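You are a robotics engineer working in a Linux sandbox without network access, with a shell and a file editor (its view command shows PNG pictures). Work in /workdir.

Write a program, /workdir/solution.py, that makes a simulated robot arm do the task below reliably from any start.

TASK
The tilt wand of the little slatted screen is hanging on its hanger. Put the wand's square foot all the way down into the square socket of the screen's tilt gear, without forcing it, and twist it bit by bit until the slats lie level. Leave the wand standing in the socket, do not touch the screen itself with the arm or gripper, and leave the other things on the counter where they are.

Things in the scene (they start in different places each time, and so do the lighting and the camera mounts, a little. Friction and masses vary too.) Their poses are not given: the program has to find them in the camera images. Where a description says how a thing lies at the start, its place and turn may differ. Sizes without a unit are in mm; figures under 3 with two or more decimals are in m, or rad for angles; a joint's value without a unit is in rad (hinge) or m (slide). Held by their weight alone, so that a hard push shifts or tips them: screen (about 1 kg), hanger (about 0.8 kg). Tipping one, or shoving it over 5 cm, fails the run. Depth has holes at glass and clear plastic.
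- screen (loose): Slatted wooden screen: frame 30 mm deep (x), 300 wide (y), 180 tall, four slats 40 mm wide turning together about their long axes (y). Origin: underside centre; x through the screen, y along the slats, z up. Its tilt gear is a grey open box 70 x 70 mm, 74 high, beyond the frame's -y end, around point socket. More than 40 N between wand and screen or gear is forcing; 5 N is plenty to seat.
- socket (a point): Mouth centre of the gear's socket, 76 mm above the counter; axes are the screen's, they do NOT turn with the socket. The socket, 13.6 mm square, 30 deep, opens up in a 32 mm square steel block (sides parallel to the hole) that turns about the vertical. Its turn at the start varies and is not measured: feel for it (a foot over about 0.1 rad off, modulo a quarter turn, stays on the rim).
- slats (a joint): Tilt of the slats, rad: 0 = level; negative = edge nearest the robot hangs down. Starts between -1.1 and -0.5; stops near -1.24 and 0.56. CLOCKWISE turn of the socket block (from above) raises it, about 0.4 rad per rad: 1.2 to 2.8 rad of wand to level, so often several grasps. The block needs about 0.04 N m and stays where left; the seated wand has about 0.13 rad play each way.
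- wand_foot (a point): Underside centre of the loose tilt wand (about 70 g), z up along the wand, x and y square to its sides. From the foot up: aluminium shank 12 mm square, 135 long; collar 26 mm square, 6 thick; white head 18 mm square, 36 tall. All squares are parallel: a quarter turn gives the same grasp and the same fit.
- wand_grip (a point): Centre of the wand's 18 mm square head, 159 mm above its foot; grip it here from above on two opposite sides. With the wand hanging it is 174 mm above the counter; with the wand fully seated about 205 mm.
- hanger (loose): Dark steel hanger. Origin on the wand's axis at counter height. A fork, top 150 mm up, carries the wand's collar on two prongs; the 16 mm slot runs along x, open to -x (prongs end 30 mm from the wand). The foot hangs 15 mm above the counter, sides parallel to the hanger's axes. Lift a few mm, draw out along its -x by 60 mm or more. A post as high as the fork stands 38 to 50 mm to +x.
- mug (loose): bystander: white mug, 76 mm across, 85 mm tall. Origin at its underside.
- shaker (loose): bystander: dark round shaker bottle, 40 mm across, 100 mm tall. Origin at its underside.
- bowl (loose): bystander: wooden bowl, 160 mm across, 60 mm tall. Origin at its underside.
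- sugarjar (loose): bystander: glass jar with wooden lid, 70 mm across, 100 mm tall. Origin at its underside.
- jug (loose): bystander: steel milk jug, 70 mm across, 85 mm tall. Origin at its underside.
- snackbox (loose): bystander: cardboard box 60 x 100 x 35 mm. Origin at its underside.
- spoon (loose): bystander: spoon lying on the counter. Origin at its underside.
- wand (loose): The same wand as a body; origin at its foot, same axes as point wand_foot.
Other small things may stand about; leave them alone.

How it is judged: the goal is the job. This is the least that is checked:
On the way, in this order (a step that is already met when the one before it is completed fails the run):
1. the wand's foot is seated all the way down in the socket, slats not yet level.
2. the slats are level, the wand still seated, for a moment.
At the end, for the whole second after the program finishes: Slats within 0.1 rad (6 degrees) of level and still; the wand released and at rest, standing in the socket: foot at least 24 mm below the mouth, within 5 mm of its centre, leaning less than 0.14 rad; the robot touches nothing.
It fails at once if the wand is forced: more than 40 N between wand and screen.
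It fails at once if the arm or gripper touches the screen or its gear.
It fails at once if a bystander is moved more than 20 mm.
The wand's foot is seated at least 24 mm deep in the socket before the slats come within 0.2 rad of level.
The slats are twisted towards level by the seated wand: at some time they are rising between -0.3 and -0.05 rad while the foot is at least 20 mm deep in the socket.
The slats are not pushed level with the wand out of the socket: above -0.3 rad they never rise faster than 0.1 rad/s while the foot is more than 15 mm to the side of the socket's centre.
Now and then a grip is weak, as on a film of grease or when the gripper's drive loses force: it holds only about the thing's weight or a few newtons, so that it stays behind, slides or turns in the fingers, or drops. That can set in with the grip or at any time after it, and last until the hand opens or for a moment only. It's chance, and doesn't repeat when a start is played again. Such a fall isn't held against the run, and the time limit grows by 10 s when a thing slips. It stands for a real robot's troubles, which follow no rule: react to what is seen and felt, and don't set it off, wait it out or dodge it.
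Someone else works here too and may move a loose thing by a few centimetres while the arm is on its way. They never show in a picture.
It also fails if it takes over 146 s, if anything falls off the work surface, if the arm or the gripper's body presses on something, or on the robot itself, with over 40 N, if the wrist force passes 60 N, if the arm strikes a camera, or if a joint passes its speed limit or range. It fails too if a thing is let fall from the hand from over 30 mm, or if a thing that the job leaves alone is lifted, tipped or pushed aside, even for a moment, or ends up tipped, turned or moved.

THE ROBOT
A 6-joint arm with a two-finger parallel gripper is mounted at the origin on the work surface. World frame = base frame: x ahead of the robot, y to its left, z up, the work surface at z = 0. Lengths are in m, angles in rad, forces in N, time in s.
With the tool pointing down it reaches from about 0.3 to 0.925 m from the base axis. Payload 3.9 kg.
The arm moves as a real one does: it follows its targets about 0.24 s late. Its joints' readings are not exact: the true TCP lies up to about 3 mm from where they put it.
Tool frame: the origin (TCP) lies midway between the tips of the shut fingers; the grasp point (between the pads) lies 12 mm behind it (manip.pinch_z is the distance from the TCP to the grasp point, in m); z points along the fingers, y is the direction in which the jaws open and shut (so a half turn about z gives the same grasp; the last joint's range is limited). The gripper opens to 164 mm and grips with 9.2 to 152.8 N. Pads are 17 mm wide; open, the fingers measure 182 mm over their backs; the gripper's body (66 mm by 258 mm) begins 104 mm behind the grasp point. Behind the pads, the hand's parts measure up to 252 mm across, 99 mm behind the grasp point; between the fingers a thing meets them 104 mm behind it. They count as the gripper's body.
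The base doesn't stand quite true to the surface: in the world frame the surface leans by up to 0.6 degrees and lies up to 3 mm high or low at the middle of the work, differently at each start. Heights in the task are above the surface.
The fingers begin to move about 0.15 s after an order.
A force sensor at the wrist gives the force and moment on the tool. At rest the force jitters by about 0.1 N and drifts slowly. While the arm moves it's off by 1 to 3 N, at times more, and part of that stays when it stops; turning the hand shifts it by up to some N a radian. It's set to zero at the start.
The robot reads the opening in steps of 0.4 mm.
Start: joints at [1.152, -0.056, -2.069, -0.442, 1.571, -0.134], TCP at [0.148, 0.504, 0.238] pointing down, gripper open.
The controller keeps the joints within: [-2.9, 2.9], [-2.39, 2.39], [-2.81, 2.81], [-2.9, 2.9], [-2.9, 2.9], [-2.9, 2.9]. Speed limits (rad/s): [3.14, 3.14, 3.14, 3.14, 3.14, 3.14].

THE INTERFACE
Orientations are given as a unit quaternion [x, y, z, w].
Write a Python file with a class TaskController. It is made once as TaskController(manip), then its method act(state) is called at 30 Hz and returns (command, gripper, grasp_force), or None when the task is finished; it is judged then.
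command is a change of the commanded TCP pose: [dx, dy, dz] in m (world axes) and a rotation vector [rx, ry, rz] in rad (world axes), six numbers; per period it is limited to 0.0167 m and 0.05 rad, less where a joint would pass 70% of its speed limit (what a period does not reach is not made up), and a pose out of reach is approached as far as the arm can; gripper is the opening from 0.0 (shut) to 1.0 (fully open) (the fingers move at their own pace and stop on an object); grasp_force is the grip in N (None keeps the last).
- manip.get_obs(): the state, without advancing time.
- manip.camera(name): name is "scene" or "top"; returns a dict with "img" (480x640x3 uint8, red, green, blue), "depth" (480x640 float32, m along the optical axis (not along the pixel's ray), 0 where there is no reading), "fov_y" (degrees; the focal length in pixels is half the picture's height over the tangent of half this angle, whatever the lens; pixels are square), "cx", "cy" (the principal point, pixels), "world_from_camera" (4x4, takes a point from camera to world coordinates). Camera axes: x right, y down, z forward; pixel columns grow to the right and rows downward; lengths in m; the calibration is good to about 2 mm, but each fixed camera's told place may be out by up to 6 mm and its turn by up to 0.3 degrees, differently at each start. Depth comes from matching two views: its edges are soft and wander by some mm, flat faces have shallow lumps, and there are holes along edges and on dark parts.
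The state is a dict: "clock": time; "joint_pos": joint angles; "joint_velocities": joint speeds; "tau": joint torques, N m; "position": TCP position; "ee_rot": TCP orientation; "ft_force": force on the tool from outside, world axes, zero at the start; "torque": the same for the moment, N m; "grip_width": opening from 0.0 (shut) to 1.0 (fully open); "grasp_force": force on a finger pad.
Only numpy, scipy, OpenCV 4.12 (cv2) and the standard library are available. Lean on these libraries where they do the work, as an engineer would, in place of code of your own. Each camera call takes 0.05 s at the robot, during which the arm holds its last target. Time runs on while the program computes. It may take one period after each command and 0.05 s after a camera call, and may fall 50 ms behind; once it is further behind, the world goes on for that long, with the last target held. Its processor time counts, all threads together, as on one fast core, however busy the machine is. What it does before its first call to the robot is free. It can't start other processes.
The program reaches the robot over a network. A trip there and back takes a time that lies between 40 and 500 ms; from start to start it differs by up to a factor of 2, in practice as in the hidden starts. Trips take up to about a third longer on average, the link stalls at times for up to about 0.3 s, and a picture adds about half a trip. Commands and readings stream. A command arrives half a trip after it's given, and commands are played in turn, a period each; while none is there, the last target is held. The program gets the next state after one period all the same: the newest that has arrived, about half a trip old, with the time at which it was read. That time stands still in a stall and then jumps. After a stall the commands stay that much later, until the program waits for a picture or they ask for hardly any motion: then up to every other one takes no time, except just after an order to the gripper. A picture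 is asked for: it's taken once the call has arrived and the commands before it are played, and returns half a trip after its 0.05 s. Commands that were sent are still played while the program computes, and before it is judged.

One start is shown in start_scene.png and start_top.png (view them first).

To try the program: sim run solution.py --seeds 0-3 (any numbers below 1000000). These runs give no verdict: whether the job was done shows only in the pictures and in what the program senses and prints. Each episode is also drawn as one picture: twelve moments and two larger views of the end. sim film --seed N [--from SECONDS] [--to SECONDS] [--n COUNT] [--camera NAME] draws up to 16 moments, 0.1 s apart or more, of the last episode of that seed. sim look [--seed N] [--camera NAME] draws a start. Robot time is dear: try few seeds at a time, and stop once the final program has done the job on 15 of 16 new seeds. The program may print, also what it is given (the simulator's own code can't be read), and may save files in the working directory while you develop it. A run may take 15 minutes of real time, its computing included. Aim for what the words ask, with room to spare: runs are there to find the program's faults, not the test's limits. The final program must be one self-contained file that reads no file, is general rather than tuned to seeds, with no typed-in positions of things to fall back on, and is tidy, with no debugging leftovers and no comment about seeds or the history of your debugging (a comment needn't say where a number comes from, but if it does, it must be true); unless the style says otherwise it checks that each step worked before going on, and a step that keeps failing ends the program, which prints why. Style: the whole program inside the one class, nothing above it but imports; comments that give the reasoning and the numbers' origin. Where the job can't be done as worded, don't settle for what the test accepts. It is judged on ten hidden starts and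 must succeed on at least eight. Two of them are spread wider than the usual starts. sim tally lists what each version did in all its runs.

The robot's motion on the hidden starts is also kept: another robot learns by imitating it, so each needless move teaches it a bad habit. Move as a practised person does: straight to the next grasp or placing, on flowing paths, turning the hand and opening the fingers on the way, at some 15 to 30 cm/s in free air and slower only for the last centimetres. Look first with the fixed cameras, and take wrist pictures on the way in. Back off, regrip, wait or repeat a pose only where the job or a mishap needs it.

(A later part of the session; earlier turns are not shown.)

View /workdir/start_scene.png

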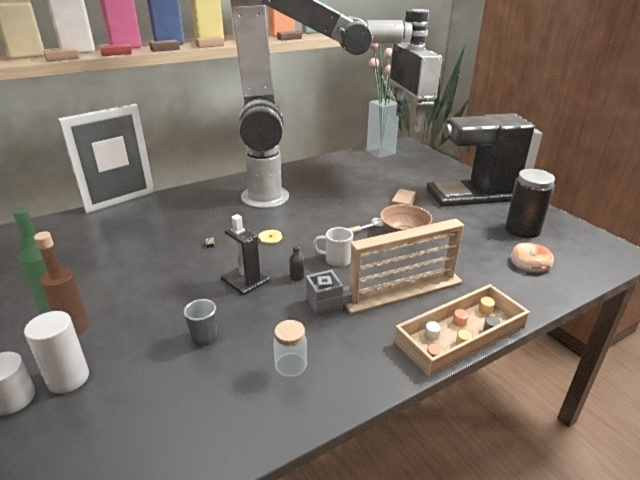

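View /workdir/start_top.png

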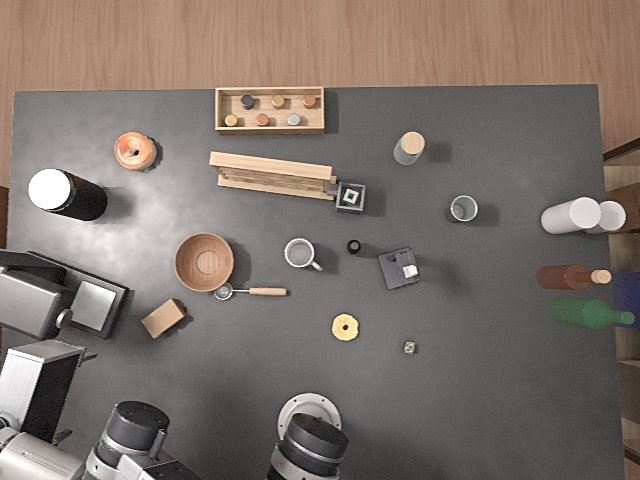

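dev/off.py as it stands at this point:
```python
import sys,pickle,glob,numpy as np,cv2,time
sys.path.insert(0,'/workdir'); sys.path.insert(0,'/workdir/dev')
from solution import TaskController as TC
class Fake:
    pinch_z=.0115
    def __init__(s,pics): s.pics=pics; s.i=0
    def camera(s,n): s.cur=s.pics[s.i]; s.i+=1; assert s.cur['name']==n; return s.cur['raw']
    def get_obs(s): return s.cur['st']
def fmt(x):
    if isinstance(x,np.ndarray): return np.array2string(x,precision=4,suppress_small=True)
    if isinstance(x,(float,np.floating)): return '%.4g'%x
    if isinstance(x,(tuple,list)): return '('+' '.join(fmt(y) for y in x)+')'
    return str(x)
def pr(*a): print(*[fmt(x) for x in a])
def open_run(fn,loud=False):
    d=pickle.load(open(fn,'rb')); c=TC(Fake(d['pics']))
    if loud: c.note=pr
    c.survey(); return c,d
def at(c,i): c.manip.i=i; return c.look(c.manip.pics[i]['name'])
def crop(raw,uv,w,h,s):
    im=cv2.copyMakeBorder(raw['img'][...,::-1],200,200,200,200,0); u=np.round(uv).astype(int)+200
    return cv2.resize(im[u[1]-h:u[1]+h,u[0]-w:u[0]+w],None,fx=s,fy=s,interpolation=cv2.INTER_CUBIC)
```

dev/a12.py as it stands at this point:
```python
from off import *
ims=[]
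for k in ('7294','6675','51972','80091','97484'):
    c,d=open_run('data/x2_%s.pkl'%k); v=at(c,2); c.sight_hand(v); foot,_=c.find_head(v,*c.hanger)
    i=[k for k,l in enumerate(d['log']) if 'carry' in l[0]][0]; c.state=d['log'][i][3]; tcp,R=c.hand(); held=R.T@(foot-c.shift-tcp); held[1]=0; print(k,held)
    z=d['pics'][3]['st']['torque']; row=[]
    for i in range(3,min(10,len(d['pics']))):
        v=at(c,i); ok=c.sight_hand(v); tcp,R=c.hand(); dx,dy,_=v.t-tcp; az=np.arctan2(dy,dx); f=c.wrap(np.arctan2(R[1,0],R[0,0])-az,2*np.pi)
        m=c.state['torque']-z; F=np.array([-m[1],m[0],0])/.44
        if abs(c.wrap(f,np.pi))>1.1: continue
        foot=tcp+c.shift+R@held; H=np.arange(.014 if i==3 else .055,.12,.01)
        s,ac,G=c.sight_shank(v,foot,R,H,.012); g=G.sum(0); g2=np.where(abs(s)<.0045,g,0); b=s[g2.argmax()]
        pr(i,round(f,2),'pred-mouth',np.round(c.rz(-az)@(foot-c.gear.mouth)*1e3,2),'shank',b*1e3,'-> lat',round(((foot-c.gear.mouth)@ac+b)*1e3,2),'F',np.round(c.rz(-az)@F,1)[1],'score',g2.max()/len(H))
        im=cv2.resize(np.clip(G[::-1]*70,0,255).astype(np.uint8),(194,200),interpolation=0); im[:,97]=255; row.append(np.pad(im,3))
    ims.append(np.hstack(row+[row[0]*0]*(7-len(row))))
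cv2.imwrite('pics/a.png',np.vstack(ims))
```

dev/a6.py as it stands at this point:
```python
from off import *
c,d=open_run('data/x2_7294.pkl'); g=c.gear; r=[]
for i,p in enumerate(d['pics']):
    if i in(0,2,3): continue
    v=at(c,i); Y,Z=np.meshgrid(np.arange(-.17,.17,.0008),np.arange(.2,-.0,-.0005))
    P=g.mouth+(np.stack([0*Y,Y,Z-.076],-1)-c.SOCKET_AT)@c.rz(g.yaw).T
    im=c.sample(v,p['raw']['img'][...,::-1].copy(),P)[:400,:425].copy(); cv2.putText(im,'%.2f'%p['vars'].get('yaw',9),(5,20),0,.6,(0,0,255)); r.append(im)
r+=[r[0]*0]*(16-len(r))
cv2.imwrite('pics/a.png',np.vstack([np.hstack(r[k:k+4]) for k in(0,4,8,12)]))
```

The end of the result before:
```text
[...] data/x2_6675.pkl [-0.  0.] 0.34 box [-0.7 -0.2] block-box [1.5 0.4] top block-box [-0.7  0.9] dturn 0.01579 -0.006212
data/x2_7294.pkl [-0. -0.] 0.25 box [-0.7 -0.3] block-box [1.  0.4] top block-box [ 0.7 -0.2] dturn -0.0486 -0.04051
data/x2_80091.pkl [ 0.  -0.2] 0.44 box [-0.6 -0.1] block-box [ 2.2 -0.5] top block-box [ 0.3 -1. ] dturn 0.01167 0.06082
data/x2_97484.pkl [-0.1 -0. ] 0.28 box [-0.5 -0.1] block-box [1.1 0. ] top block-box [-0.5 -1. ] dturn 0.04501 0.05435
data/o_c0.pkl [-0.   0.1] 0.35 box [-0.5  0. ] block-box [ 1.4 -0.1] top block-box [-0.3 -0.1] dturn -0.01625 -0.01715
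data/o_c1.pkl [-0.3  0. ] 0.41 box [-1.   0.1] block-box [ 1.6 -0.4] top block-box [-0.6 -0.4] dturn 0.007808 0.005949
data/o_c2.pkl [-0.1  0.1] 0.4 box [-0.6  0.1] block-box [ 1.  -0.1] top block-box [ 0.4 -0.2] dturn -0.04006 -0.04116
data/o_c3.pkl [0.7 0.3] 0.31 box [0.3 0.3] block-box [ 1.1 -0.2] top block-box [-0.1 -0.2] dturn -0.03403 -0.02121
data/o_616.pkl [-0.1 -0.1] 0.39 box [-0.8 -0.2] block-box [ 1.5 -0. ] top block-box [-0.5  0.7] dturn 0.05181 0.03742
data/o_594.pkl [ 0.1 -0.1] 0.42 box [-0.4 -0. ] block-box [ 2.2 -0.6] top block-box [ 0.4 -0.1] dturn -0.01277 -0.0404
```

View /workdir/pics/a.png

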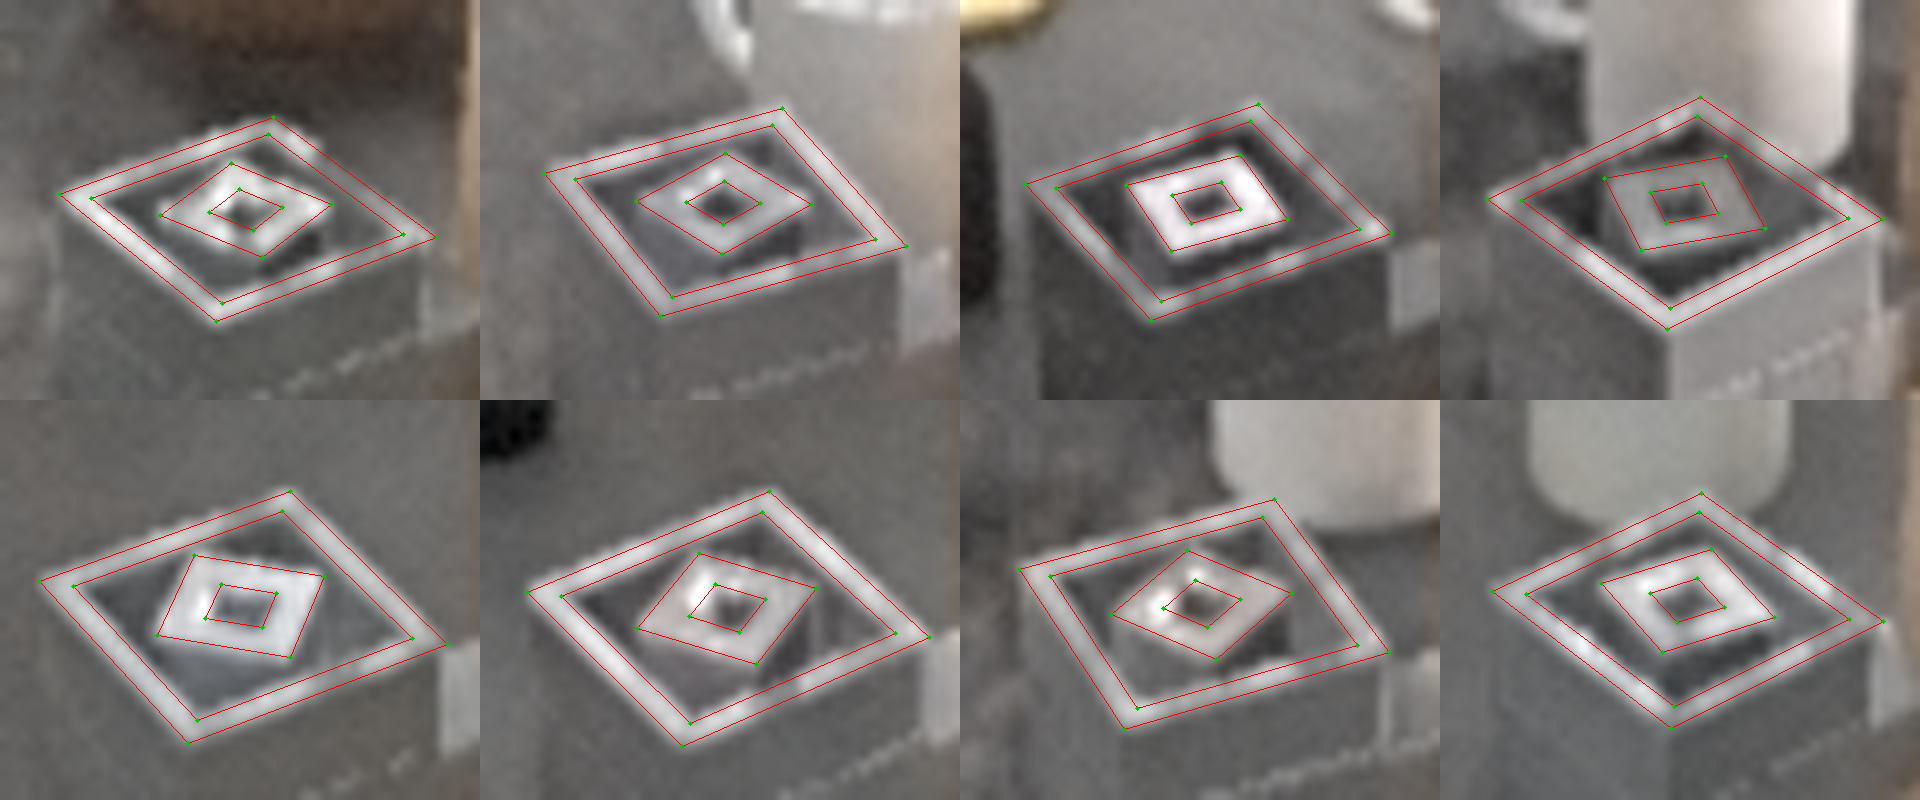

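```bash
cd /workdir; python3 - <<'E'
import sys; sys.path.insert(0,'dev')
from off import *
d=pickle.load(open('data/x2_6675.pkl','rb')); lean=d['pics'][3]['vars']['lean']
for l in d['log'][::2]:
    if 7.0<l[3]['clock']<9.6: pr(l[3]['clock'],l[0][-14:],l[4][1],((lean.T@l[3]['position']-l[1])*1e3).round(1),l[3]['ft_force'].round(1),l[3]['torque'].round(2),l[3]['grip_width']*164,l[3]['grasp_force'])
E
cat > dev/a6.py <<'E'
from off import *
rows=[]
for k in ('51972','80091','6675'):
  c,d=open_run('data/x2_%s.pkl'%k); g=c.gear; r=[]
  for i,p in enumerate(d['pics']):
    if i in(0,1,2,3): continue
    v=at(c,i); Y,Z=np.meshgrid(np.arange(-.17,.17,.001),np.arange(.2,-.0,-.0006))
    P=g.mouth+(np.stack([0*Y,Y,Z-.076],-1)-c.SOCKET_AT)@c.rz(g.yaw).T
    im=c.sample(v,p['raw']['img'][...,::-1].copy(),P)[:333,:340].copy(); cv2.putText(im,'%.2f'%p['vars'].get('yaw',9),(5,20),0,.6,(0,0,255)); r.append(im)
  r+=[r[0]*0]*(10-len(r)); rows+=[np.hstack(r[:5]),np.hstack(r[5:10])]
cv2.imwrite('pics/a.png',np.vstack(rows))
E
python3 dev/a6.py
```

View /workdir/pics/a.png

```text
7.017 ake_wand/glide 0.2805 [-2.6  1.1 47.7] [0.2 0.4 0.7] [-0.02  0.02  0.  ] 46.15 0
7.083 ake_wand/glide 0.2805 [-2.4  0.9 47.1] [-0.2  0.3  0.6] [-0.02  0.01 -0.01] 46.15 0
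7.142 ake_wand/glide 0.2805 [-2.1  0.7 44.1] [ 1.  -0.7 -0.3] [-0.03  0.01  0.01] 46.15 0
7.208 ake_wand/glide 0.2805 [-1.8  0.4 38.9] [ 0.6 -0.6 -0.3] [-0.03  0.01  0.01] 46.15 0
7.275 ake_wand/pause 0 [-1.5  0.4 33.1] [ 0.1 -0.9 -0.2] [-0.03  0.   -0.01] 46.15 0
7.342 ake_wand/pause 0 [-1.   0.3 27.6] [0.  0.2 0.3] [-0.03 -0.    0.  ] 46.15 0
7.4 ake_wand/pause 0 [-0.7  0.3 22.6] [0.1 0.9 0.6] [-0.03  0.   -0.  ] 46.15 0
7.467 ake_wand/pause 0 [-0.4  0.3 16.9] [ 0.2  1.1 -0.6] [-0.04 -0.   -0.01] 46.15 0
7.55 ake_wand/pause 0 [-0.2  0.4 10.5] [-0.3 -0.1 -0.3] [-0.03 -0.02 -0.  ] 46.15 0
7.608 ake_wand/pause 0 [-0.1  0.5  7. ] [ 0.   0.5 -0.6] [-0.04 -0.01 -0.01] 46.15 0
7.667 ake_wand/pause 0 [-0.   0.5  4.6] [ 0.7 -0.  -0.5] [-0.02  0.    0.01] 46.15 0
7.733 ake_wand/pause 0 [0.  0.5 2.9] [0.3 0.  0.2] [-0.02  0.01  0.  ] 46.15 0
7.742 ake_wand/pause 0 [0.1 0.5 2.7] [ 0.5 -0.3  0.1] [-0.02 -0.01  0.03] 46.15 0
7.783 ake_wand/pause 0 [0.1 0.5 2.1] [ 0.4  0.2 -0.1] [-0.02 -0.    0.  ] 44.16 0
7.85 ake_wand/pause 0 [0.2 0.4 1.5] [ 0.2  0.2 -0.2] [-0.02 -0.01  0.  ] 36.6 0
8.017 ake_wand/pause 0 [0.2 0.3 0.9] [-0.1  0.3  0.7] [0.02 0.05 0.01] 17.9 49.97
8.083 ake_wand/pause 0 [0.3 0.3 0.9] [-0.1  0.5  1.6] [ 0.08  0.1  -0.01] 17.9 49.97
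8.125 ake_wand/pause 0 [0.3 0.3 0.9] [-0.5  0.8  2. ] [0.09 0.11 0.01] 17.9 49.97
8.175 ake_wand/pause 0 [0.3 0.3 0.9] [-0.4  1.   2.5] [0.12 0.14 0.  ] 17.9 49.97
8.242 ake_wand/pause 0 [0.3 0.2 0.9] [-0.5  0.9  3.2] [ 0.15  0.16 -0.  ] 17.9 49.97
8.333 ake_wand/pause 0 [0.4 0.2 0.9] [-0.8  1.2  4. ] [ 0.21  0.21 -0.  ] 17.9 49.97
8.383 ake_wand/pause 0 [0.3 0.3 0.9] [-0.7  1.2  4.4] [ 0.23  0.24 -0.  ] 17.9 49.97
8.45 ake_wand/pause 0 [0.3 0.2 0.9] [-0.6  1.1  4.7] [0.23 0.23 0.  ] 17.9 49.97
8.517 ake_wand/pause 0 [0.4 0.2 1. ] [-0.7  1.5  5.4] [ 0.27  0.26 -0.01] 17.9 49.97
8.567 ob/carry/glide 0 [0.4 0.2 0.8] [-0.9  1.3  5.5] [ 0.28  0.29 -0.01] 17.9 49.97
8.633 ob/carry/glide 0 [ 0.4  0.2 -0.2] [-1.   1.4  5.6] [ 0.28  0.29 -0.  ] 17.9 49.97
8.742 ob/carry/glide 0 [ 0.4  0.3 -3. ] [-1.   1.3  5.6] [ 0.28  0.29 -0.01] 17.9 49.97
8.808 ob/carry/glide 0 [ 0.7  0.2 -8.1] [-1.   1.3  5.6] [ 0.28  0.27 -0.  ] 17.9 49.97
8.875 ob/carry/glide 0 [  1.5  -0.  -15.7] [-1.   1.4  5.7] [ 0.29  0.29 -0.02] 17.9 49.97
8.917 ob/carry/glide 0 [  3.6  -0.4 -26. ] [-1.   1.3  5.6] [ 0.29  0.29 -0.01] 17.9 49.97
8.983 ob/carry/glide 0 [  7.8  -1.2 -38.3] [-0.9  1.4  5.6] [ 0.28  0.29 -0.01] 17.9 49.97
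9.033 ob/carry/glide 0 [ 15.2  -2.8 -51.3] [-1.   1.3  5.7] [ 0.27  0.3  -0.01] 17.9 49.97
9.1 ob/carry/glide 0 [ 26.   -4.9 -62.9] [-1.1  1.3  5.6] [ 0.29  0.3  -0.01] 17.9 49.97
9.2 ob/carry/glide 0 [ 38.3  -7.2 -71.7] [ 0.9 -0.5  2.5] [-0.23 -0.19  0.  ] 17.9 49.97
9.267 ob/carry/glide 0 [ 48.3 -10.9 -78.9] [-0.3  0.1 -3. ] [ 0.    0.02 -0.01] 17.9 49.97
9.342 ob/carry/glide 0 [ 55.3 -18.7 -82.4] [ 0.4 -0.6 -3. ] [-0.03 -0.02  0.  ] 17.9 49.97
9.408 ob/carry/glide 0 [ 58.7 -30.1 -82.8] [-0.1 -0.4 -1.8] [-0.03 -0.09  0.  ] 17.9 49.97
9.483 ob/carry/glide 0 [ 57.1 -43.9 -79.2] [ 0.9 -2.3 -2.7] [-0.05 -0.13  0.01] 17.9 49.97
9.55 ob/carry/glide 0 [ 50.8 -58.5 -74.2] [ 0.9  0.7 -1.6] [-0.05 -0.15 -0.  ] 17.9 49.97
```

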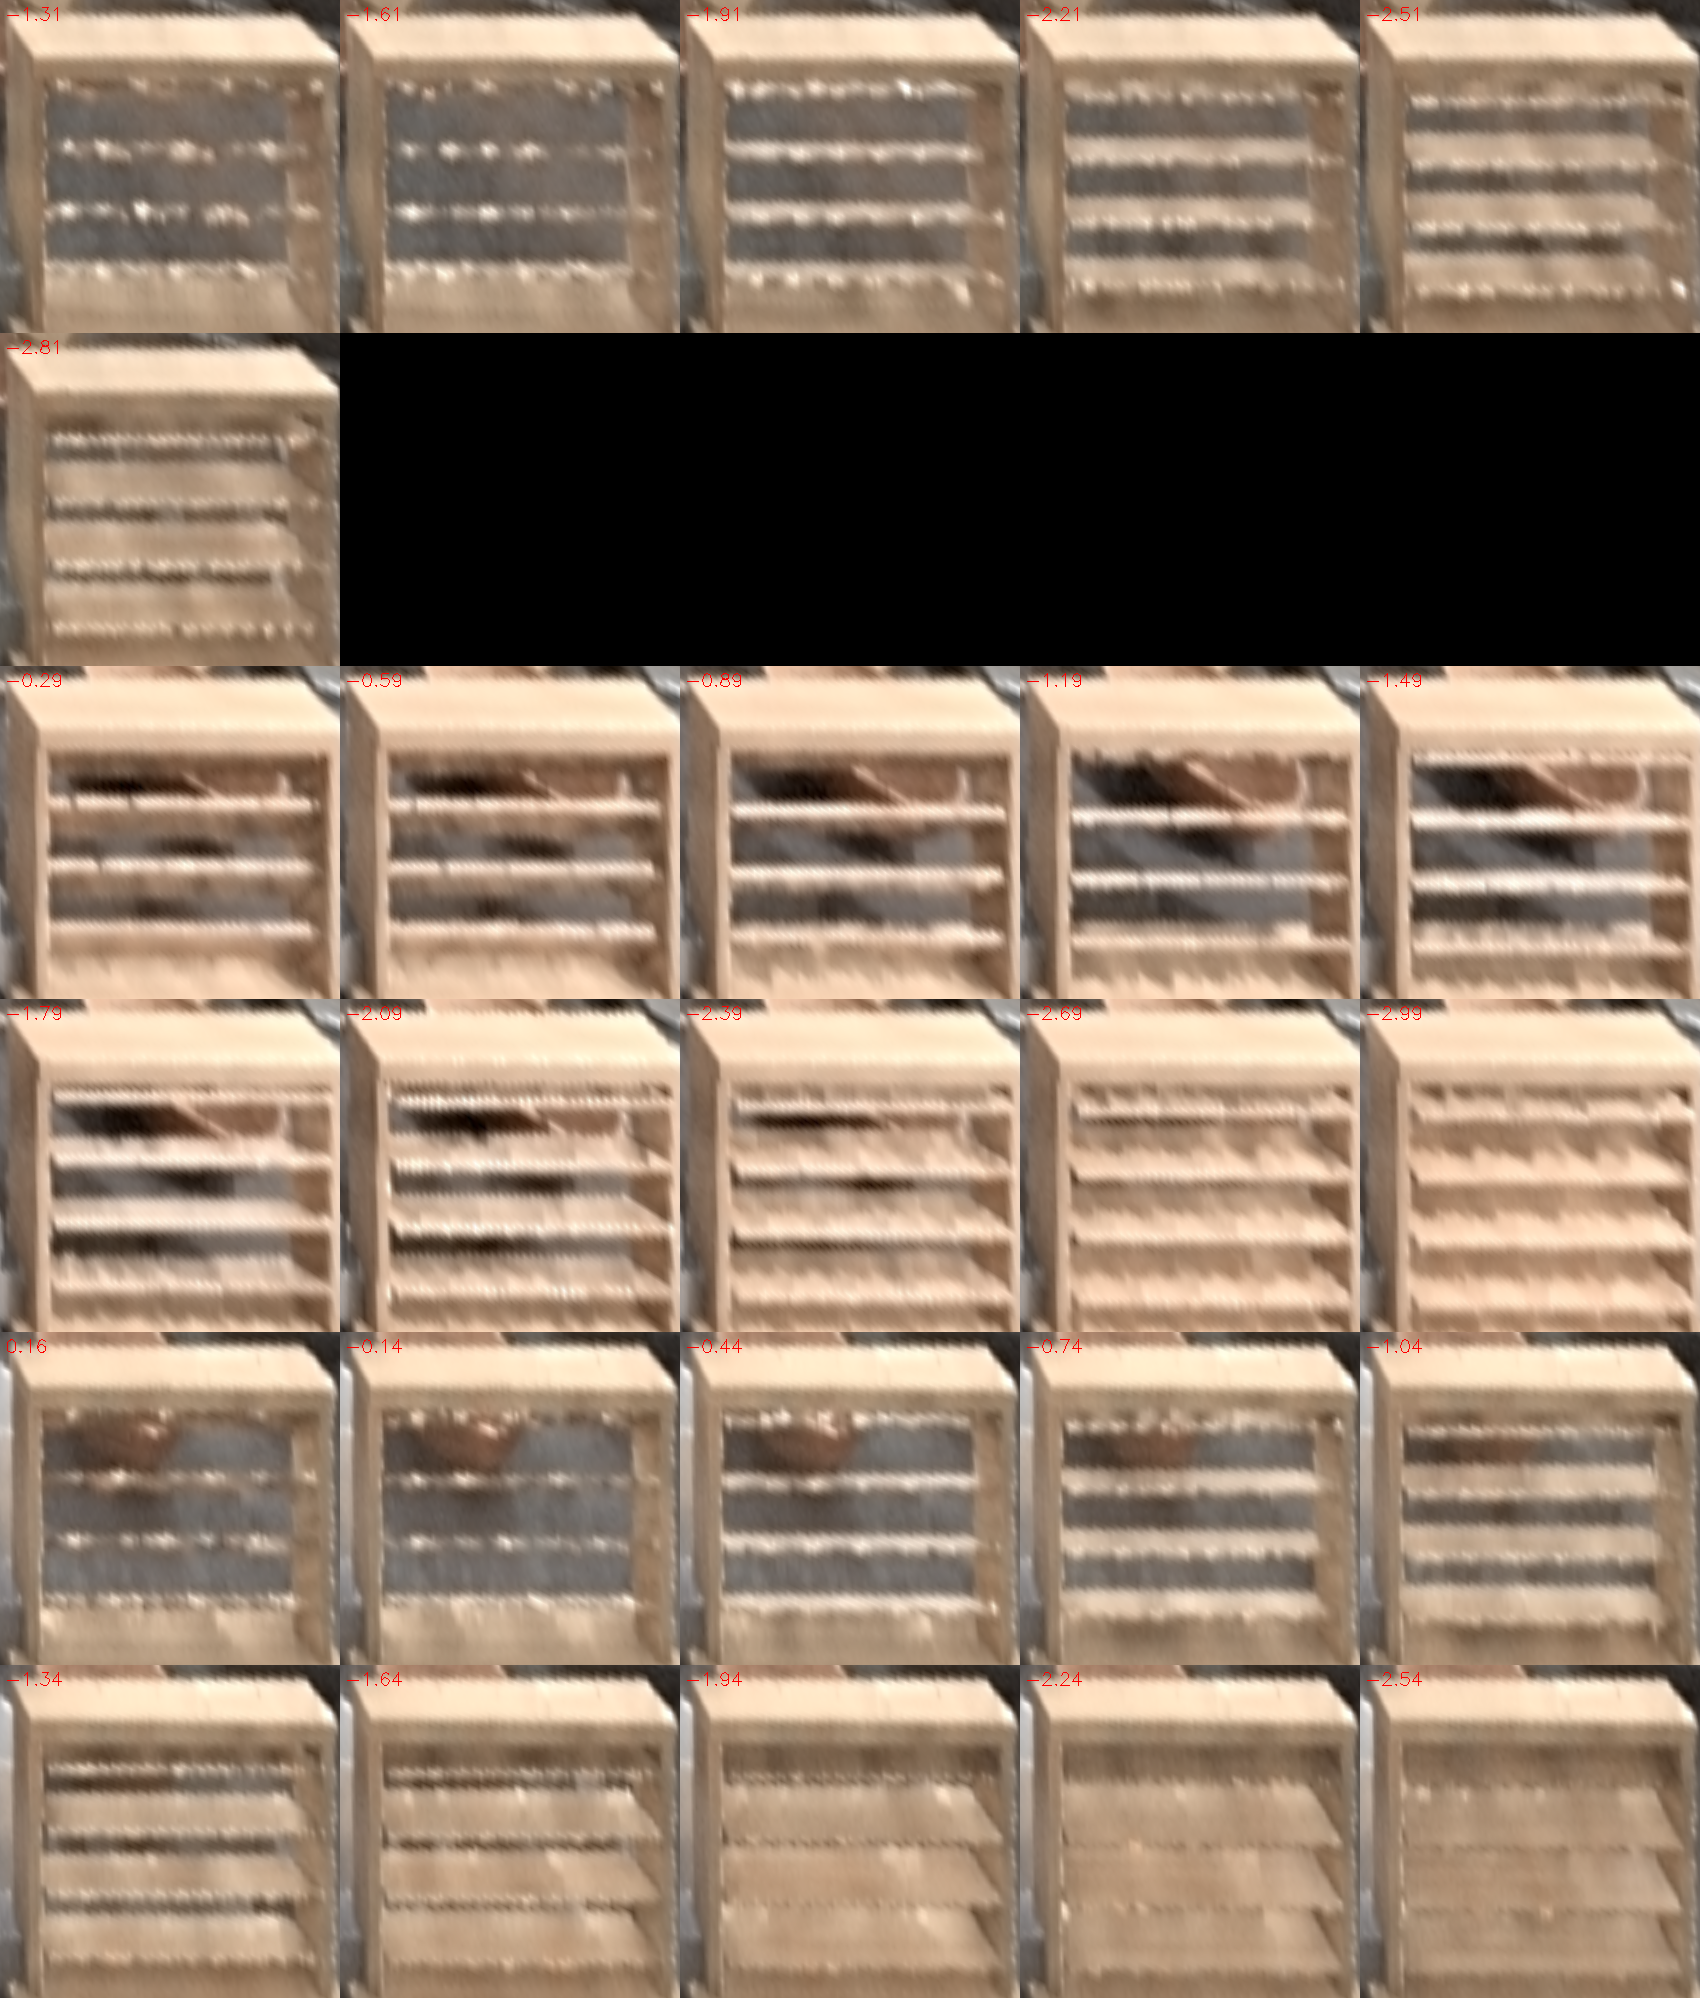

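```bash
cd /workdir; cat > dev/sl.py <<'E'
from off import *
from scipy.special import ndtr
from scipy.optimize import minimize
def strips(c,v,g):
    R=c.rz(g.yaw); o=g.mouth-R@c.SOCKET_AT-c.MOUTH*c.UP; cam=(v.t-o)@R
    ys=np.linspace(-.112,.1,60); zs=np.arange(.03,.21,.001)
    P=o+ys[:,None,None]*R[:,1]+zs[:,None]*c.UP
    return c.sample(v,v.rgb,P).reshape(10,6,-1,3).mean(1),zs,cam,ys.reshape(10,6).mean(1)
def zp(cam,x,z): return cam[2]+(z-cam[2])*cam[0]/(cam[0]-x)
def rss(B,S):
    # B n x m, S seg x n x 3
    K=np.linalg.solve(B.T@B+1e-2*np.eye(B.shape[1]),B.T@S); return ((B@K-S)**2).mean((1,2))
def rail(S,zs,cam,ys,sig=.003):
    m=zs>.16; ds=np.arange(-.009,.0091,.0005); z=zs[m]
    C=np.array([np.log(rss(np.c_[np.ones(len(z)),ndtr((z-d-zp(cam,-.015,.18))/sig),ndtr((z-d-zp(cam,.015,.18))/sig)],S[:,m])+4) for d in ds])
    d0,d1=np.meshgrid(np.arange(-.006,.0061,.0002),np.arange(-.03,.031,.002))
    T=sum(np.interp(d0+d1*y,ds,C[:,k]) for k,y in enumerate(ys)); k=T.argmin(); return d0.flat[k],d1.flat[k]
def basis(a,z,cam,Z0=.038,PITCH=.038,T=.003,sig=.003,lin=True,H=.02):
    st=lambda e: ndtr((z-e)/sig)
    edges=[]
    for i in range(4):
        q=lambda s,t: zp(cam,s*np.cos(a)+t*np.sin(a),Z0+PITCH*i-s*np.sin(a)+t*np.cos(a))
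        nl,nu,fl,fu=q(H,-T/2),q(H,T/2),q(-H,-T/2),q(-H,T/2)
        edges.append((min(fl,nl),nl,nu,max(fu,nu)))
    B=[]; e=0; u=0
    for i in range(4):
        lo,nl,nu,hi=edges[i]; nxt=edges[i+1][0] if i<3 else 1
        hi=min(hi,nxt)
        f=st(nu)-st(hi); B.append(f); e=e+st(nl)-st(nu); u=u+st(lo)-st(nl)
        if i<3: B.append(st(hi)-st(nxt))
    return np.column_stack(B+[e,u])
def costs(c,v,g,A,dz=0,**kw):
    S,zs,cam,ys=strips(c,v,g); d0,d1=rail(S,zs,cam,ys)
    z=np.arange(.04,.146,.001)
    S=np.array([[np.interp(z+d0+dz+d1*y,zs,S[k,:,ch]) for ch in range(3)] for k,y in enumerate(ys)]).transpose(0,2,1)
    return np.array([np.log(rss(basis(a,z,cam,**kw),S)+4).mean() for a in A]),(d0,d1),cam
if __name__=='__main__':
  A=np.arange(-1.25,.5,.01); ims=[]
  for fn in sorted(glob.glob('data/x2_*')):
    c,d=open_run(fn)
    if len(d['pics'])<6: continue
    print(fn); rows=[]
    y0=d['pics'][4]['vars']['yaw']
    for i in [1]+list(range(4,len(d['pics']))):
        v=at(c,i); tw=y0-d['pics'][i]['vars'].get('yaw',y0); out=[]
        C,dd,cam=costs(c,v,c.gear,A); rows.append((C-C.min())/(C.max()-C.min()))
        D=np.arange(-.003,.0031,.001); CC=np.array([costs(c,v,c.gear,A[::2],dz)[0] for dz in D]); j,k=np.unravel_index(CC.argmin(),CC.shape)
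        p=.4*max(tw-.14,0)
        pr('%.2f'%p,'a %.2f a0 %.3f'%(A[C.argmin()],A[C.argmin()]-p),'depth %.2f'%(np.median(C)-C.min()),'free dz %.0f a0 %.3f'%(D[j]*1e3,A[::2][k]-p),np.array(dd)*1e3,round((cam[2]-.09)/cam[0],2))
    ims.append(cv2.resize((np.array(rows)**.5*255).astype(np.uint8),(400,500),interpolation=0))
  cv2.imwrite('pics/a.png',np.hstack(ims))
E
python3 dev/sl.py
```

View /workdir/pics/a.png

```text
data/x2_51972.pkl
0.00 a -0.58 a0 -0.580 depth 1.40 free dz -3 a0 -0.510 [-0.6  0. ] 0.84
0.00 a -0.59 a0 -0.590 depth 1.40 free dz -3 a0 -0.530 [-0.6  0. ] 0.84
0.06 a -0.59 a0 -0.654 depth 1.90 free dz -1 a0 -0.654 [-0.8  4. ] 0.84
0.18 a -0.53 a0 -0.714 depth 1.85 free dz -3 a0 -0.734 [-0.8  4. ] 0.84
0.30 a -0.44 a0 -0.744 depth 1.31 free dz -3 a0 -0.754 [-0.8  4. ] 0.84
0.42 a -1.20 a0 -1.624 depth 0.85 free dz -3 a0 -0.754 [-1.  0.] 0.84
0.54 a -0.14 a0 -0.684 depth 0.74 free dz -3 a0 -0.754 [-0.8  4. ] 0.84
data/x2_6675.pkl
0.00 a -0.59 a0 -0.590 depth 1.34 free dz -3 a0 -0.530 [0.8 8. ] 0.8
0.00 a -0.59 a0 -0.590 depth 1.27 free dz -3 a0 -0.530 [0.8 8. ] 0.8
0.06 a -0.56 a0 -0.624 depth 1.32 free dz -3 a0 -0.654 [0.8 8. ] 0.8
0.18 a -0.51 a0 -0.694 depth 1.82 free dz -3 a0 -0.734 [0.8 6. ] 0.8
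0.30 a -0.44 a0 -0.744 depth 1.12 free dz -3 a0 -0.754 [0.8 6. ] 0.8
0.42 a -1.15 a0 -1.574 depth 0.54 free dz -3 a0 -0.734 [0.6 6. ] 0.8
0.54 a 0.48 a0 -0.064 depth 0.64 free dz -3 a0 -0.714 [0.6 6. ] 0.8
0.66 a -0.28 a0 -0.944 depth 0.59 free dz -3 a0 -0.734 [0.6 6. ] 0.8
0.78 a -0.04 a0 -0.824 depth 1.05 free dz -2 a0 -0.794 [0.6 6. ] 0.8
0.90 a 0.01 a0 -0.894 depth 1.47 free dz -3 a0 -0.834 [0.6 6. ] 0.8
1.02 a -0.04 a0 -1.064 depth 0.90 free dz -3 a0 -0.954 [0.6 6. ] 0.8
1.14 a -0.15 a0 -1.294 depth 0.82 free dz -3 a0 -1.094 [0.6 6. ] 0.8
data/x2_7294.pkl
0.00 a -0.60 a0 -0.600 depth 1.98 free dz -2 a0 -0.550 [-2. -8.] 0.81
0.00 a -0.58 a0 -0.580 depth 1.57 free dz -2 a0 -0.510 [-2.4 -8. ] 0.81
0.04 a -0.56 a0 -0.604 depth 1.68 free dz -2 a0 -0.534 [-2.4 -8. ] 0.81
0.14 a -0.46 a0 -0.604 depth 1.91 free dz -1 a0 -0.554 [-2.6 -6. ] 0.81
0.24 a -0.35 a0 -0.594 depth 2.18 free dz -1 a0 -0.574 [-2.6 -6. ] 0.81
0.34 a -0.25 a0 -0.594 depth 2.39 free dz 0 a0 -0.594 [-2.6 -6. ] 0.81
0.44 a -0.17 a0 -0.614 depth 2.13 free dz 1 a0 -0.634 [-2.6 -6. ] 0.81
0.54 a -0.08 a0 -0.624 depth 2.54 free dz 1 a0 -0.654 [-2.6 -6. ] 0.81
0.64 a 0.07 a0 -0.574 depth 2.88 free dz -1 a0 -0.594 [-2.4 -4. ] 0.81
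0.74 a 0.26 a0 -0.484 depth 2.44 free dz -2 a0 -0.634 [-2.4 -4. ] 0.81
0.84 a 0.42 a0 -0.424 depth 2.15 free dz 0 a0 -0.414 [-2.4 -4. ] 0.81
0.94 a 0.49 a0 -0.454 depth 1.70 free dz -3 a0 -0.614 [-2.6 -6. ] 0.81
1.04 a -0.27 a0 -1.314 depth 0.80 free dz -3 a0 -0.574 [-2.6 -6. ] 0.81
1.14 a -0.30 a0 -1.444 depth 0.76 free dz 3 a0 -1.534 [-2.6 -6. ] 0.81
data/x2_80091.pkl
0.00 a -0.94 a0 -0.940 depth 1.54 free dz 1 a0 -0.910 [0.6 4. ] 0.97
0.00 a -0.93 a0 -0.930 depth 1.52 free dz -3 a0 -1.030 [0.6 4. ] 0.97
0.06 a -0.61 a0 -0.674 depth 1.51 free dz -1 a0 -0.634 [0.6 4. ] 0.97
0.18 a -0.64 a0 -0.824 depth 1.76 free dz -3 a0 -0.754 [0.4 6. ] 0.97
0.30 a -0.60 a0 -0.904 depth 1.83 free dz -2 a0 -0.934 [0.4 6. ] 0.97
0.42 a -0.52 a0 -0.944 depth 1.48 free dz -3 a0 -1.014 [0.4 6. ] 0.97
0.54 a -1.15 a0 -1.694 depth 0.63 free dz -3 a0 -1.654 [0.4 6. ] 0.97
0.66 a -1.22 a0 -1.884 depth 0.58 free dz -3 a0 -1.894 [0.2 4. ] 0.97
0.78 a -1.23 a0 -2.014 depth 0.80 free dz 3 a0 -1.914 [0.4 6. ] 0.97
0.90 a -1.15 a0 -2.054 depth 0.73 free dz 3 a0 -1.994 [0.4 6. ] 0.97
1.02 a -0.40 a0 -1.424 depth 1.10 free dz 1 a0 -1.454 [0.4 6. ] 0.97
```

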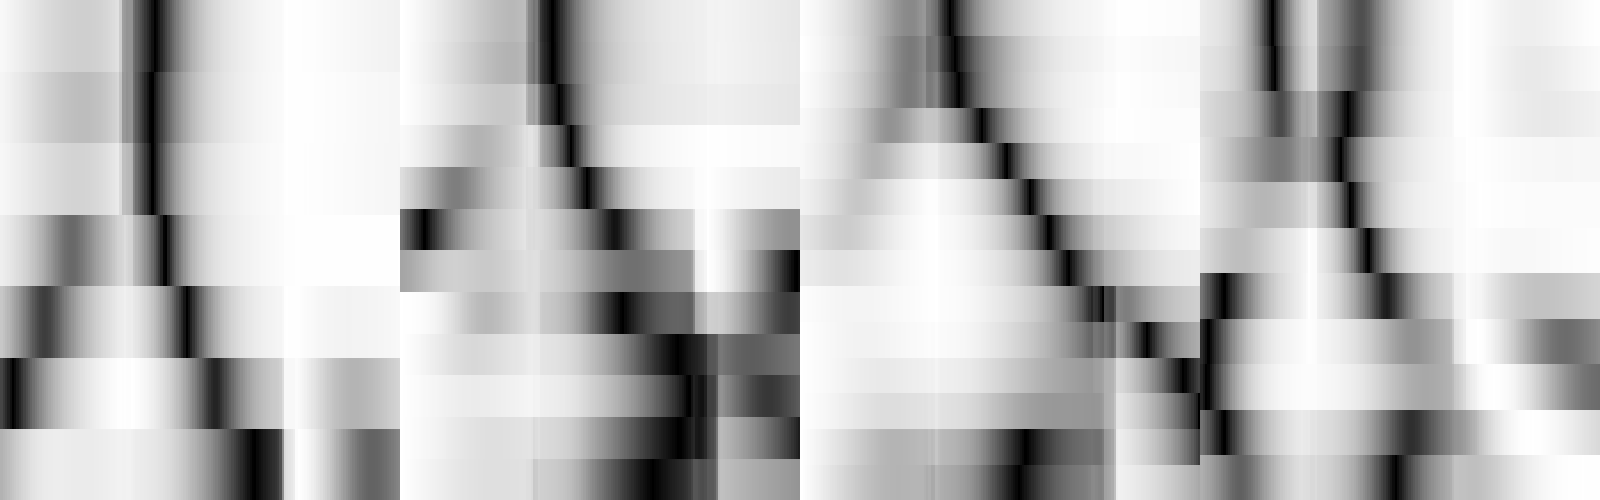

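```bash
cd /workdir; cat > dev/sl2.py <<'E'
from sl import *
runs=[]; ims=[]
for fn in sorted(glob.glob('data/x2_*')):
    c,d=open_run(fn)
    if len(d['pics'])<6: continue
    y0=d['pics'][4]['vars']['yaw']; R=[]; col=[]
    for i in range(4,len(d['pics'])):
        v=at(c,i); tw=y0-d['pics'][i]['vars']['yaw']; S,zs,cam,ys=strips(c,v,c.gear); d0,d1=rail(S,zs,cam,ys)
        z=np.arange(.03,.205,.001)
        S=np.array([[np.interp(z+d0+d1*y,zs,S[k,:,ch]) for ch in range(3)] for k,y in enumerate(ys)]).transpose(0,2,1)
        R.append((max(tw-.14,0),S,cam)); col.append(cv2.resize(S.mean(0)[::-1,None,::-1],(36,len(z)*5),interpolation=cv2.INTER_LINEAR))
    runs.append((fn,R)); im=np.hstack(col+[col[0]*0]).astype(np.uint8)
    for zz in range(30,205,10): cv2.putText(im,'-%d'%zz,(im.shape[1]-38,int((204.5-zz)*5)+4),0,.4,(255,255,255))
    ims.append(im)
cv2.imwrite('pics/a.png',np.hstack(ims)); pickle.dump((z,runs),open('data/prof.pk','wb'))
m=(z>=.04)&(z<.146)
def tot(p):
    t=0
    for (fn,R),a0 in zip(runs,p[5:]):
        for tw,S,cam in R:
            if -.55<A0[fn]+.4*tw<-.1: t+=np.log(rss(basis(a0+p[4]*tw,z[m],cam,p[0]/1e3,p[1]/1e3,p[2]/1e3,p[3]/1e3),S[:,m])+4).mean()
    return t
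A0=dict(zip([r[0] for r in runs],[-.74,-.74,-.6,-1.03]))
r=minimize(tot,[36,38,3,3,.4]+list(A0.values()),method='Powell',options=dict(direc=np.diag([.5,.2,.5,.2,.01,.02,.02,.02,.02]))); print(r.x.round(3),r.fun)
E
python3 dev/sl2.py
```

View /workdir/pics/a.png

```text
[36.104 36.963  5.638  4.074  0.351 -0.766 -0.768 -0.577 -1.041] 56.79516106508487
```

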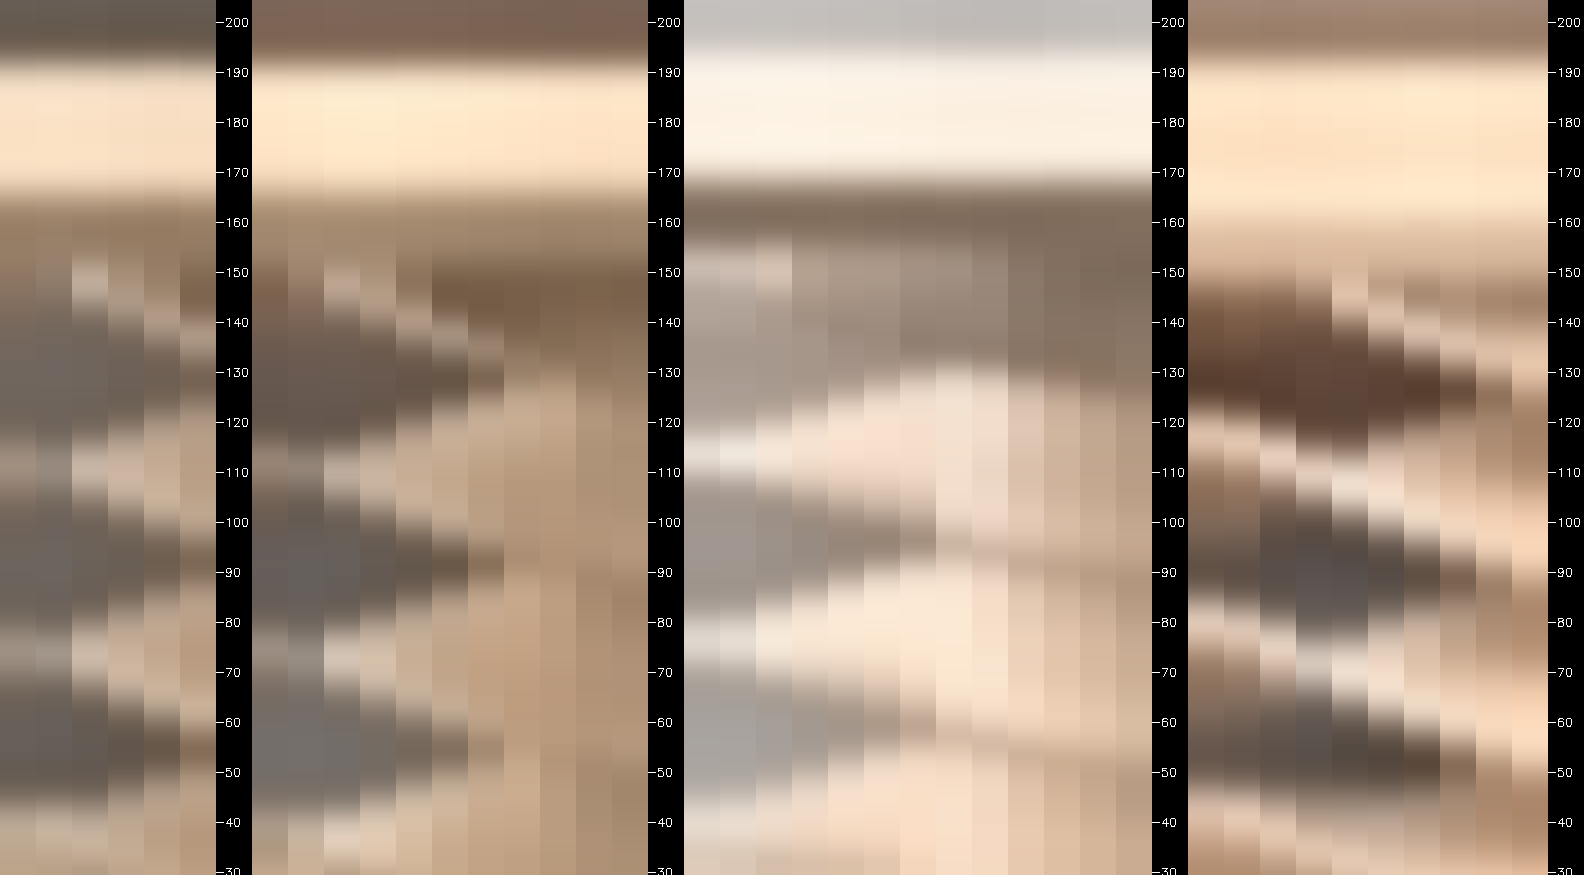

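```bash
cd /workdir; cat > dev/sl3.py <<'E'
from sl import *
def bas(a,z,cam,T,sig,lam,PITCH=.037,Z0=.0365):
    st=lambda e: ndtr((z-e)/sig)
    E=[]
    for i in range(4):
        q=[zp(cam,s*np.cos(a)+t*np.sin(a),Z0+PITCH*i-s*np.sin(a)+t*np.cos(a)) for s in(-.02,.02) for t in(-T/2,T/2)]
        E.append((min(q),max(q),Z0+PITCH*i))
    B=[]
    for i in range(4):
        lo,hi,mid=E[i]; nxt=E[i+1][0] if i<3 else 1; hi=min(hi,nxt-.0005)
        B.append(st(lo)-st(hi))
        if i<3: B.append(st(hi)-st(nxt))
    if lam: B.append(sum(b*(z-e[2])/.02 for b,e in zip(B[::2],E)))
    return np.column_stack(B)
def est(S,zs,cam,A,W,T=.003,sig=.0035,lam=0):
    m=np.nonzero((zs>=.042)&(zs<.14))[0]; S=S@W.T
    SS=np.concatenate([S[:,m+k] for k in range(-7,8)])
    C=np.array([np.log(rss(bas(a,zs[m],cam,T,sig,lam),SS)+3).reshape(15,-1).mean(1) for a in A])
    i,j=np.unravel_index(C.argmin(),C.shape); return A[i],j-7,C.min(1)
if __name__=='__main__':
  A=np.arange(-.72,.1,.01)
  Ws={'rgb':np.eye(3),'c2':np.array([[.2,.2,.2],[1.5,0,-1.5]]),'g':np.array([[-1.3,0,2.]]),'gl':np.array([[-1.3,0,2.],[.1,.1,.1]])}
  for fn in sorted(glob.glob('data/x2_*')):
    c,d=open_run(fn)
    if len(d['pics'])<6: continue
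    g=c.gear; g.yaw=(g.yaw+c.gear_top.yaw)/2; need=(c.turn-g.yaw-1.2)%c.QUARTER+1.2; y0=d['pics'][4]['vars']['yaw']; print(fn,'a0',-.4*need)
    for i in range(4,len(d['pics'])):
        v=at(c,i); tw=y0-d['pics'][i]['vars']['yaw']; tr=-.4*(need-max(tw-.135,0)); S,zs,cam,ys=strips(c,v,g)
        if tr>.1: break
        print('%.2f '%tr,*['%s%d %+.2f %+d |'%(n,lam,e[0]-tr,e[1]) for n,W in Ws.items() for lam in(0,1) for e in[est(S,zs,cam,A,W,lam=lam)]])
E
python3 dev/sl3.py
```

```text
data/x2_51972.pkl a0 -0.7569950134492367
-0.76  rgb0 +0.12 +1 | rgb1 +0.13 +0 | c20 +0.21 +0 | c21 +0.22 -1 | g0 +0.04 +1 | g1 +0.07 -2 | gl0 +0.04 +1 | gl1 +0.06 -1 |
-0.69  rgb0 +0.03 +0 | rgb1 +0.04 +1 | c20 +0.10 +0 | c21 +0.13 +2 | g0 -0.02 +0 | g1 -0.01 -2 | gl0 -0.01 +0 | gl1 -0.01 -1 |
-0.57  rgb0 -0.02 +0 | rgb1 -0.01 -1 | c20 +0.01 +0 | c21 +0.03 -2 | g0 -0.11 +0 | g1 -0.04 -3 | gl0 -0.10 +0 | gl1 -0.01 -3 |
-0.45  rgb0 +0.00 -1 | rgb1 +0.01 +0 | c20 +0.01 -1 | c21 +0.01 +0 | g0 -0.03 -1 | g1 -0.02 +0 | gl0 -0.01 -1 | gl1 -0.01 +0 |
-0.33  rgb0 +0.02 -1 | rgb1 +0.03 +0 | c20 +0.01 -1 | c21 +0.01 +0 | g0 +0.09 -1 | g1 +0.10 +0 | gl0 +0.06 -1 | gl1 +0.07 +0 |
-0.21  rgb0 +0.11 -1 | rgb1 +0.13 +0 | c20 +0.04 -1 | c21 +0.04 -1 | g0 +0.14 -1 | g1 +0.14 +0 | gl0 +0.14 -1 | gl1 +0.14 +0 |
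data/x2_6675.pkl a0 -0.7493500446885472
-0.75  rgb0 +0.03 +2 | rgb1 +0.12 +1 | c20 +0.27 +1 | c21 +0.28 -1 | g0 +0.42 +0 | g1 +0.03 -1 | gl0 +0.38 +0 | gl1 +0.22 -1 |
-0.68  rgb0 +0.02 +1 | rgb1 +0.00 +0 | c20 +0.17 +1 | c21 +0.20 -2 | g0 +0.27 +1 | g1 -0.04 -2 | gl0 +0.17 +1 | gl1 -0.04 -1 |
-0.56  rgb0 -0.05 +1 | rgb1 +0.03 +4 | c20 +0.01 +1 | c21 +0.06 -2 | g0 -0.11 +1 | g1 -0.02 -2 | gl0 -0.11 +1 | gl1 -0.01 -2 |
-0.44  rgb0 -0.03 +1 | rgb1 -0.02 +1 | c20 +0.00 +0 | c21 +0.00 +0 | g0 -0.08 +1 | g1 -0.07 +1 | gl0 -0.06 +1 | gl1 -0.04 +0 |
-0.32  rgb0 +0.02 +0 | rgb1 +0.02 +0 | c20 +0.00 +0 | c21 +0.00 +0 | g0 +0.05 +0 | g1 +0.05 +1 | gl0 +0.04 +0 | gl1 +0.03 +1 |
-0.20  rgb0 +0.09 +0 | rgb1 +0.08 +0 | c20 +0.03 +0 | c21 +0.03 +0 | g0 +0.18 +1 | g1 +0.18 +0 | gl0 +0.16 +1 | gl1 +0.17 +0 |
-0.08  rgb0 +0.06 +1 | rgb1 +0.07 +0 | c20 -0.01 +1 | c21 +0.06 +0 | g0 +0.04 -7 | g1 +0.04 -7 | gl0 +0.05 -7 | gl1 +0.04 -7 |
0.04  rgb0 -0.24 -7 | rgb1 -0.21 -6 | c20 -0.21 -7 | c21 -0.21 -6 | g0 -0.27 -6 | g1 -0.25 -6 | gl0 -0.27 -7 | gl1 -0.25 -6 |
data/x2_7294.pkl a0 -0.5941897862727158
-0.59  rgb0 -0.13 +1 | rgb1 -0.02 -1 | c20 +0.03 +1 | c21 +0.04 -2 | g0 -0.13 +1 | g1 -0.13 -1 | gl0 -0.13 +1 | gl1 +0.02 -2 |
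-0.55  rgb0 -0.17 +1 | rgb1 -0.04 -1 | c20 -0.01 +0 | c21 +0.01 -2 | g0 -0.17 +1 | g1 -0.01 -2 | gl0 -0.17 +1 | gl1 -0.01 -2 |
-0.45  rgb0 -0.06 +1 | rgb1 -0.02 -2 | c20 -0.03 +0 | c21 -0.00 -2 | g0 -0.08 +1 | g1 -0.03 -2 | gl0 -0.07 +1 | gl1 -0.02 -2 |
-0.35  rgb0 -0.05 +1 | rgb1 -0.03 -1 | c20 -0.05 +1 | c21 -0.03 -1 | g0 -0.06 +1 | g1 -0.03 -1 | gl0 -0.05 +1 | gl1 -0.03 -1 |
-0.25  rgb0 -0.04 +1 | rgb1 -0.04 +0 | c20 -0.05 +1 | c21 -0.05 +0 | g0 -0.04 +1 | g1 -0.01 -1 | gl0 -0.04 +1 | gl1 -0.02 -1 |
-0.15  rgb0 -0.09 +2 | rgb1 -0.07 +1 | c20 -0.10 +2 | c21 -0.08 +1 | g0 -0.09 +2 | g1 -0.03 +0 | gl0 -0.09 +2 | gl1 -0.03 +0 |
-0.05  rgb0 -0.08 +2 | rgb1 -0.06 +1 | c20 -0.10 +2 | c21 -0.08 +1 | g0 -0.11 +3 | g1 -0.03 +1 | gl0 -0.12 +3 | gl1 -0.04 +1 |
0.05  rgb0 -0.07 +1 | rgb1 -0.07 +1 | c20 -0.08 +1 | c21 -0.08 +1 | g0 -0.08 +2 | g1 -0.08 +0 | gl0 -0.08 +2 | gl1 -0.08 +0 |
data/x2_80091.pkl a0 -1.0937751290778088
-1.09  rgb0 +0.42 +7 | rgb1 +0.92 -7 | c20 +0.47 +6 | c21 +0.90 -7 | g0 +0.37 +7 | g1 +0.48 +4 | gl0 +0.37 +7 | gl1 +0.48 +4 |
-1.03  rgb0 +0.37 +5 | rgb1 +0.89 -6 | c20 +0.49 +3 | c21 +0.55 +0 | g0 +0.31 +7 | g1 +0.41 +3 | gl0 +0.31 +7 | gl1 +0.42 +3 |
-0.91  rgb0 +0.27 +2 | rgb1 +0.31 +0 | c20 +0.30 +2 | c21 +0.35 -1 | g0 +0.20 +3 | g1 +0.20 +5 | gl0 +0.22 +3 | gl1 +0.30 +0 |
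-0.79  rgb0 +0.12 +0 | rgb1 +0.15 +2 | c20 +0.16 +0 | c21 +0.20 +3 | g0 +0.11 +0 | g1 +0.14 +3 | gl0 +0.11 +0 | gl1 +0.15 +3 |
-0.67  rgb0 +0.04 -2 | rgb1 +0.09 +1 | c20 +0.06 -2 | c21 +0.10 +1 | g0 +0.01 -2 | g1 +0.06 +1 | gl0 +0.02 -2 | gl1 +0.06 +1 |
-0.55  rgb0 +0.04 -2 | rgb1 +0.05 -1 | c20 +0.04 -2 | c21 +0.05 -1 | g0 +0.04 -2 | g1 +0.05 -1 | gl0 +0.04 -2 | gl1 +0.05 -1 |
-0.43  rgb0 +0.03 -3 | rgb1 +0.04 -2 | c20 +0.02 -3 | c21 +0.03 -2 | g0 +0.05 -3 | g1 +0.09 -1 | gl0 +0.05 -3 | gl1 +0.08 -1 |
-0.31  rgb0 -0.03 -4 | rgb1 +0.08 -1 | c20 -0.05 -4 | c21 +0.04 -1 | g0 -0.19 -7 | g1 +0.11 -1 | gl0 -0.18 -7 | gl1 +0.11 -1 |
-0.19  rgb0 -0.23 +7 | rgb1 +0.04 -1 | c20 -0.27 -7 | c21 -0.23 -5 | g0 -0.19 +7 | g1 -0.29 -7 | gl0 -0.20 +7 | gl1 -0.29 -7 |
-0.07  rgb0 -0.40 +6 | rgb1 -0.33 -7 | c20 -0.41 +6 | c21 -0.33 -7 | g0 -0.38 +5 | g1 -0.32 -7 | gl0 -0.39 +5 | gl1 -0.32 -7 |
```

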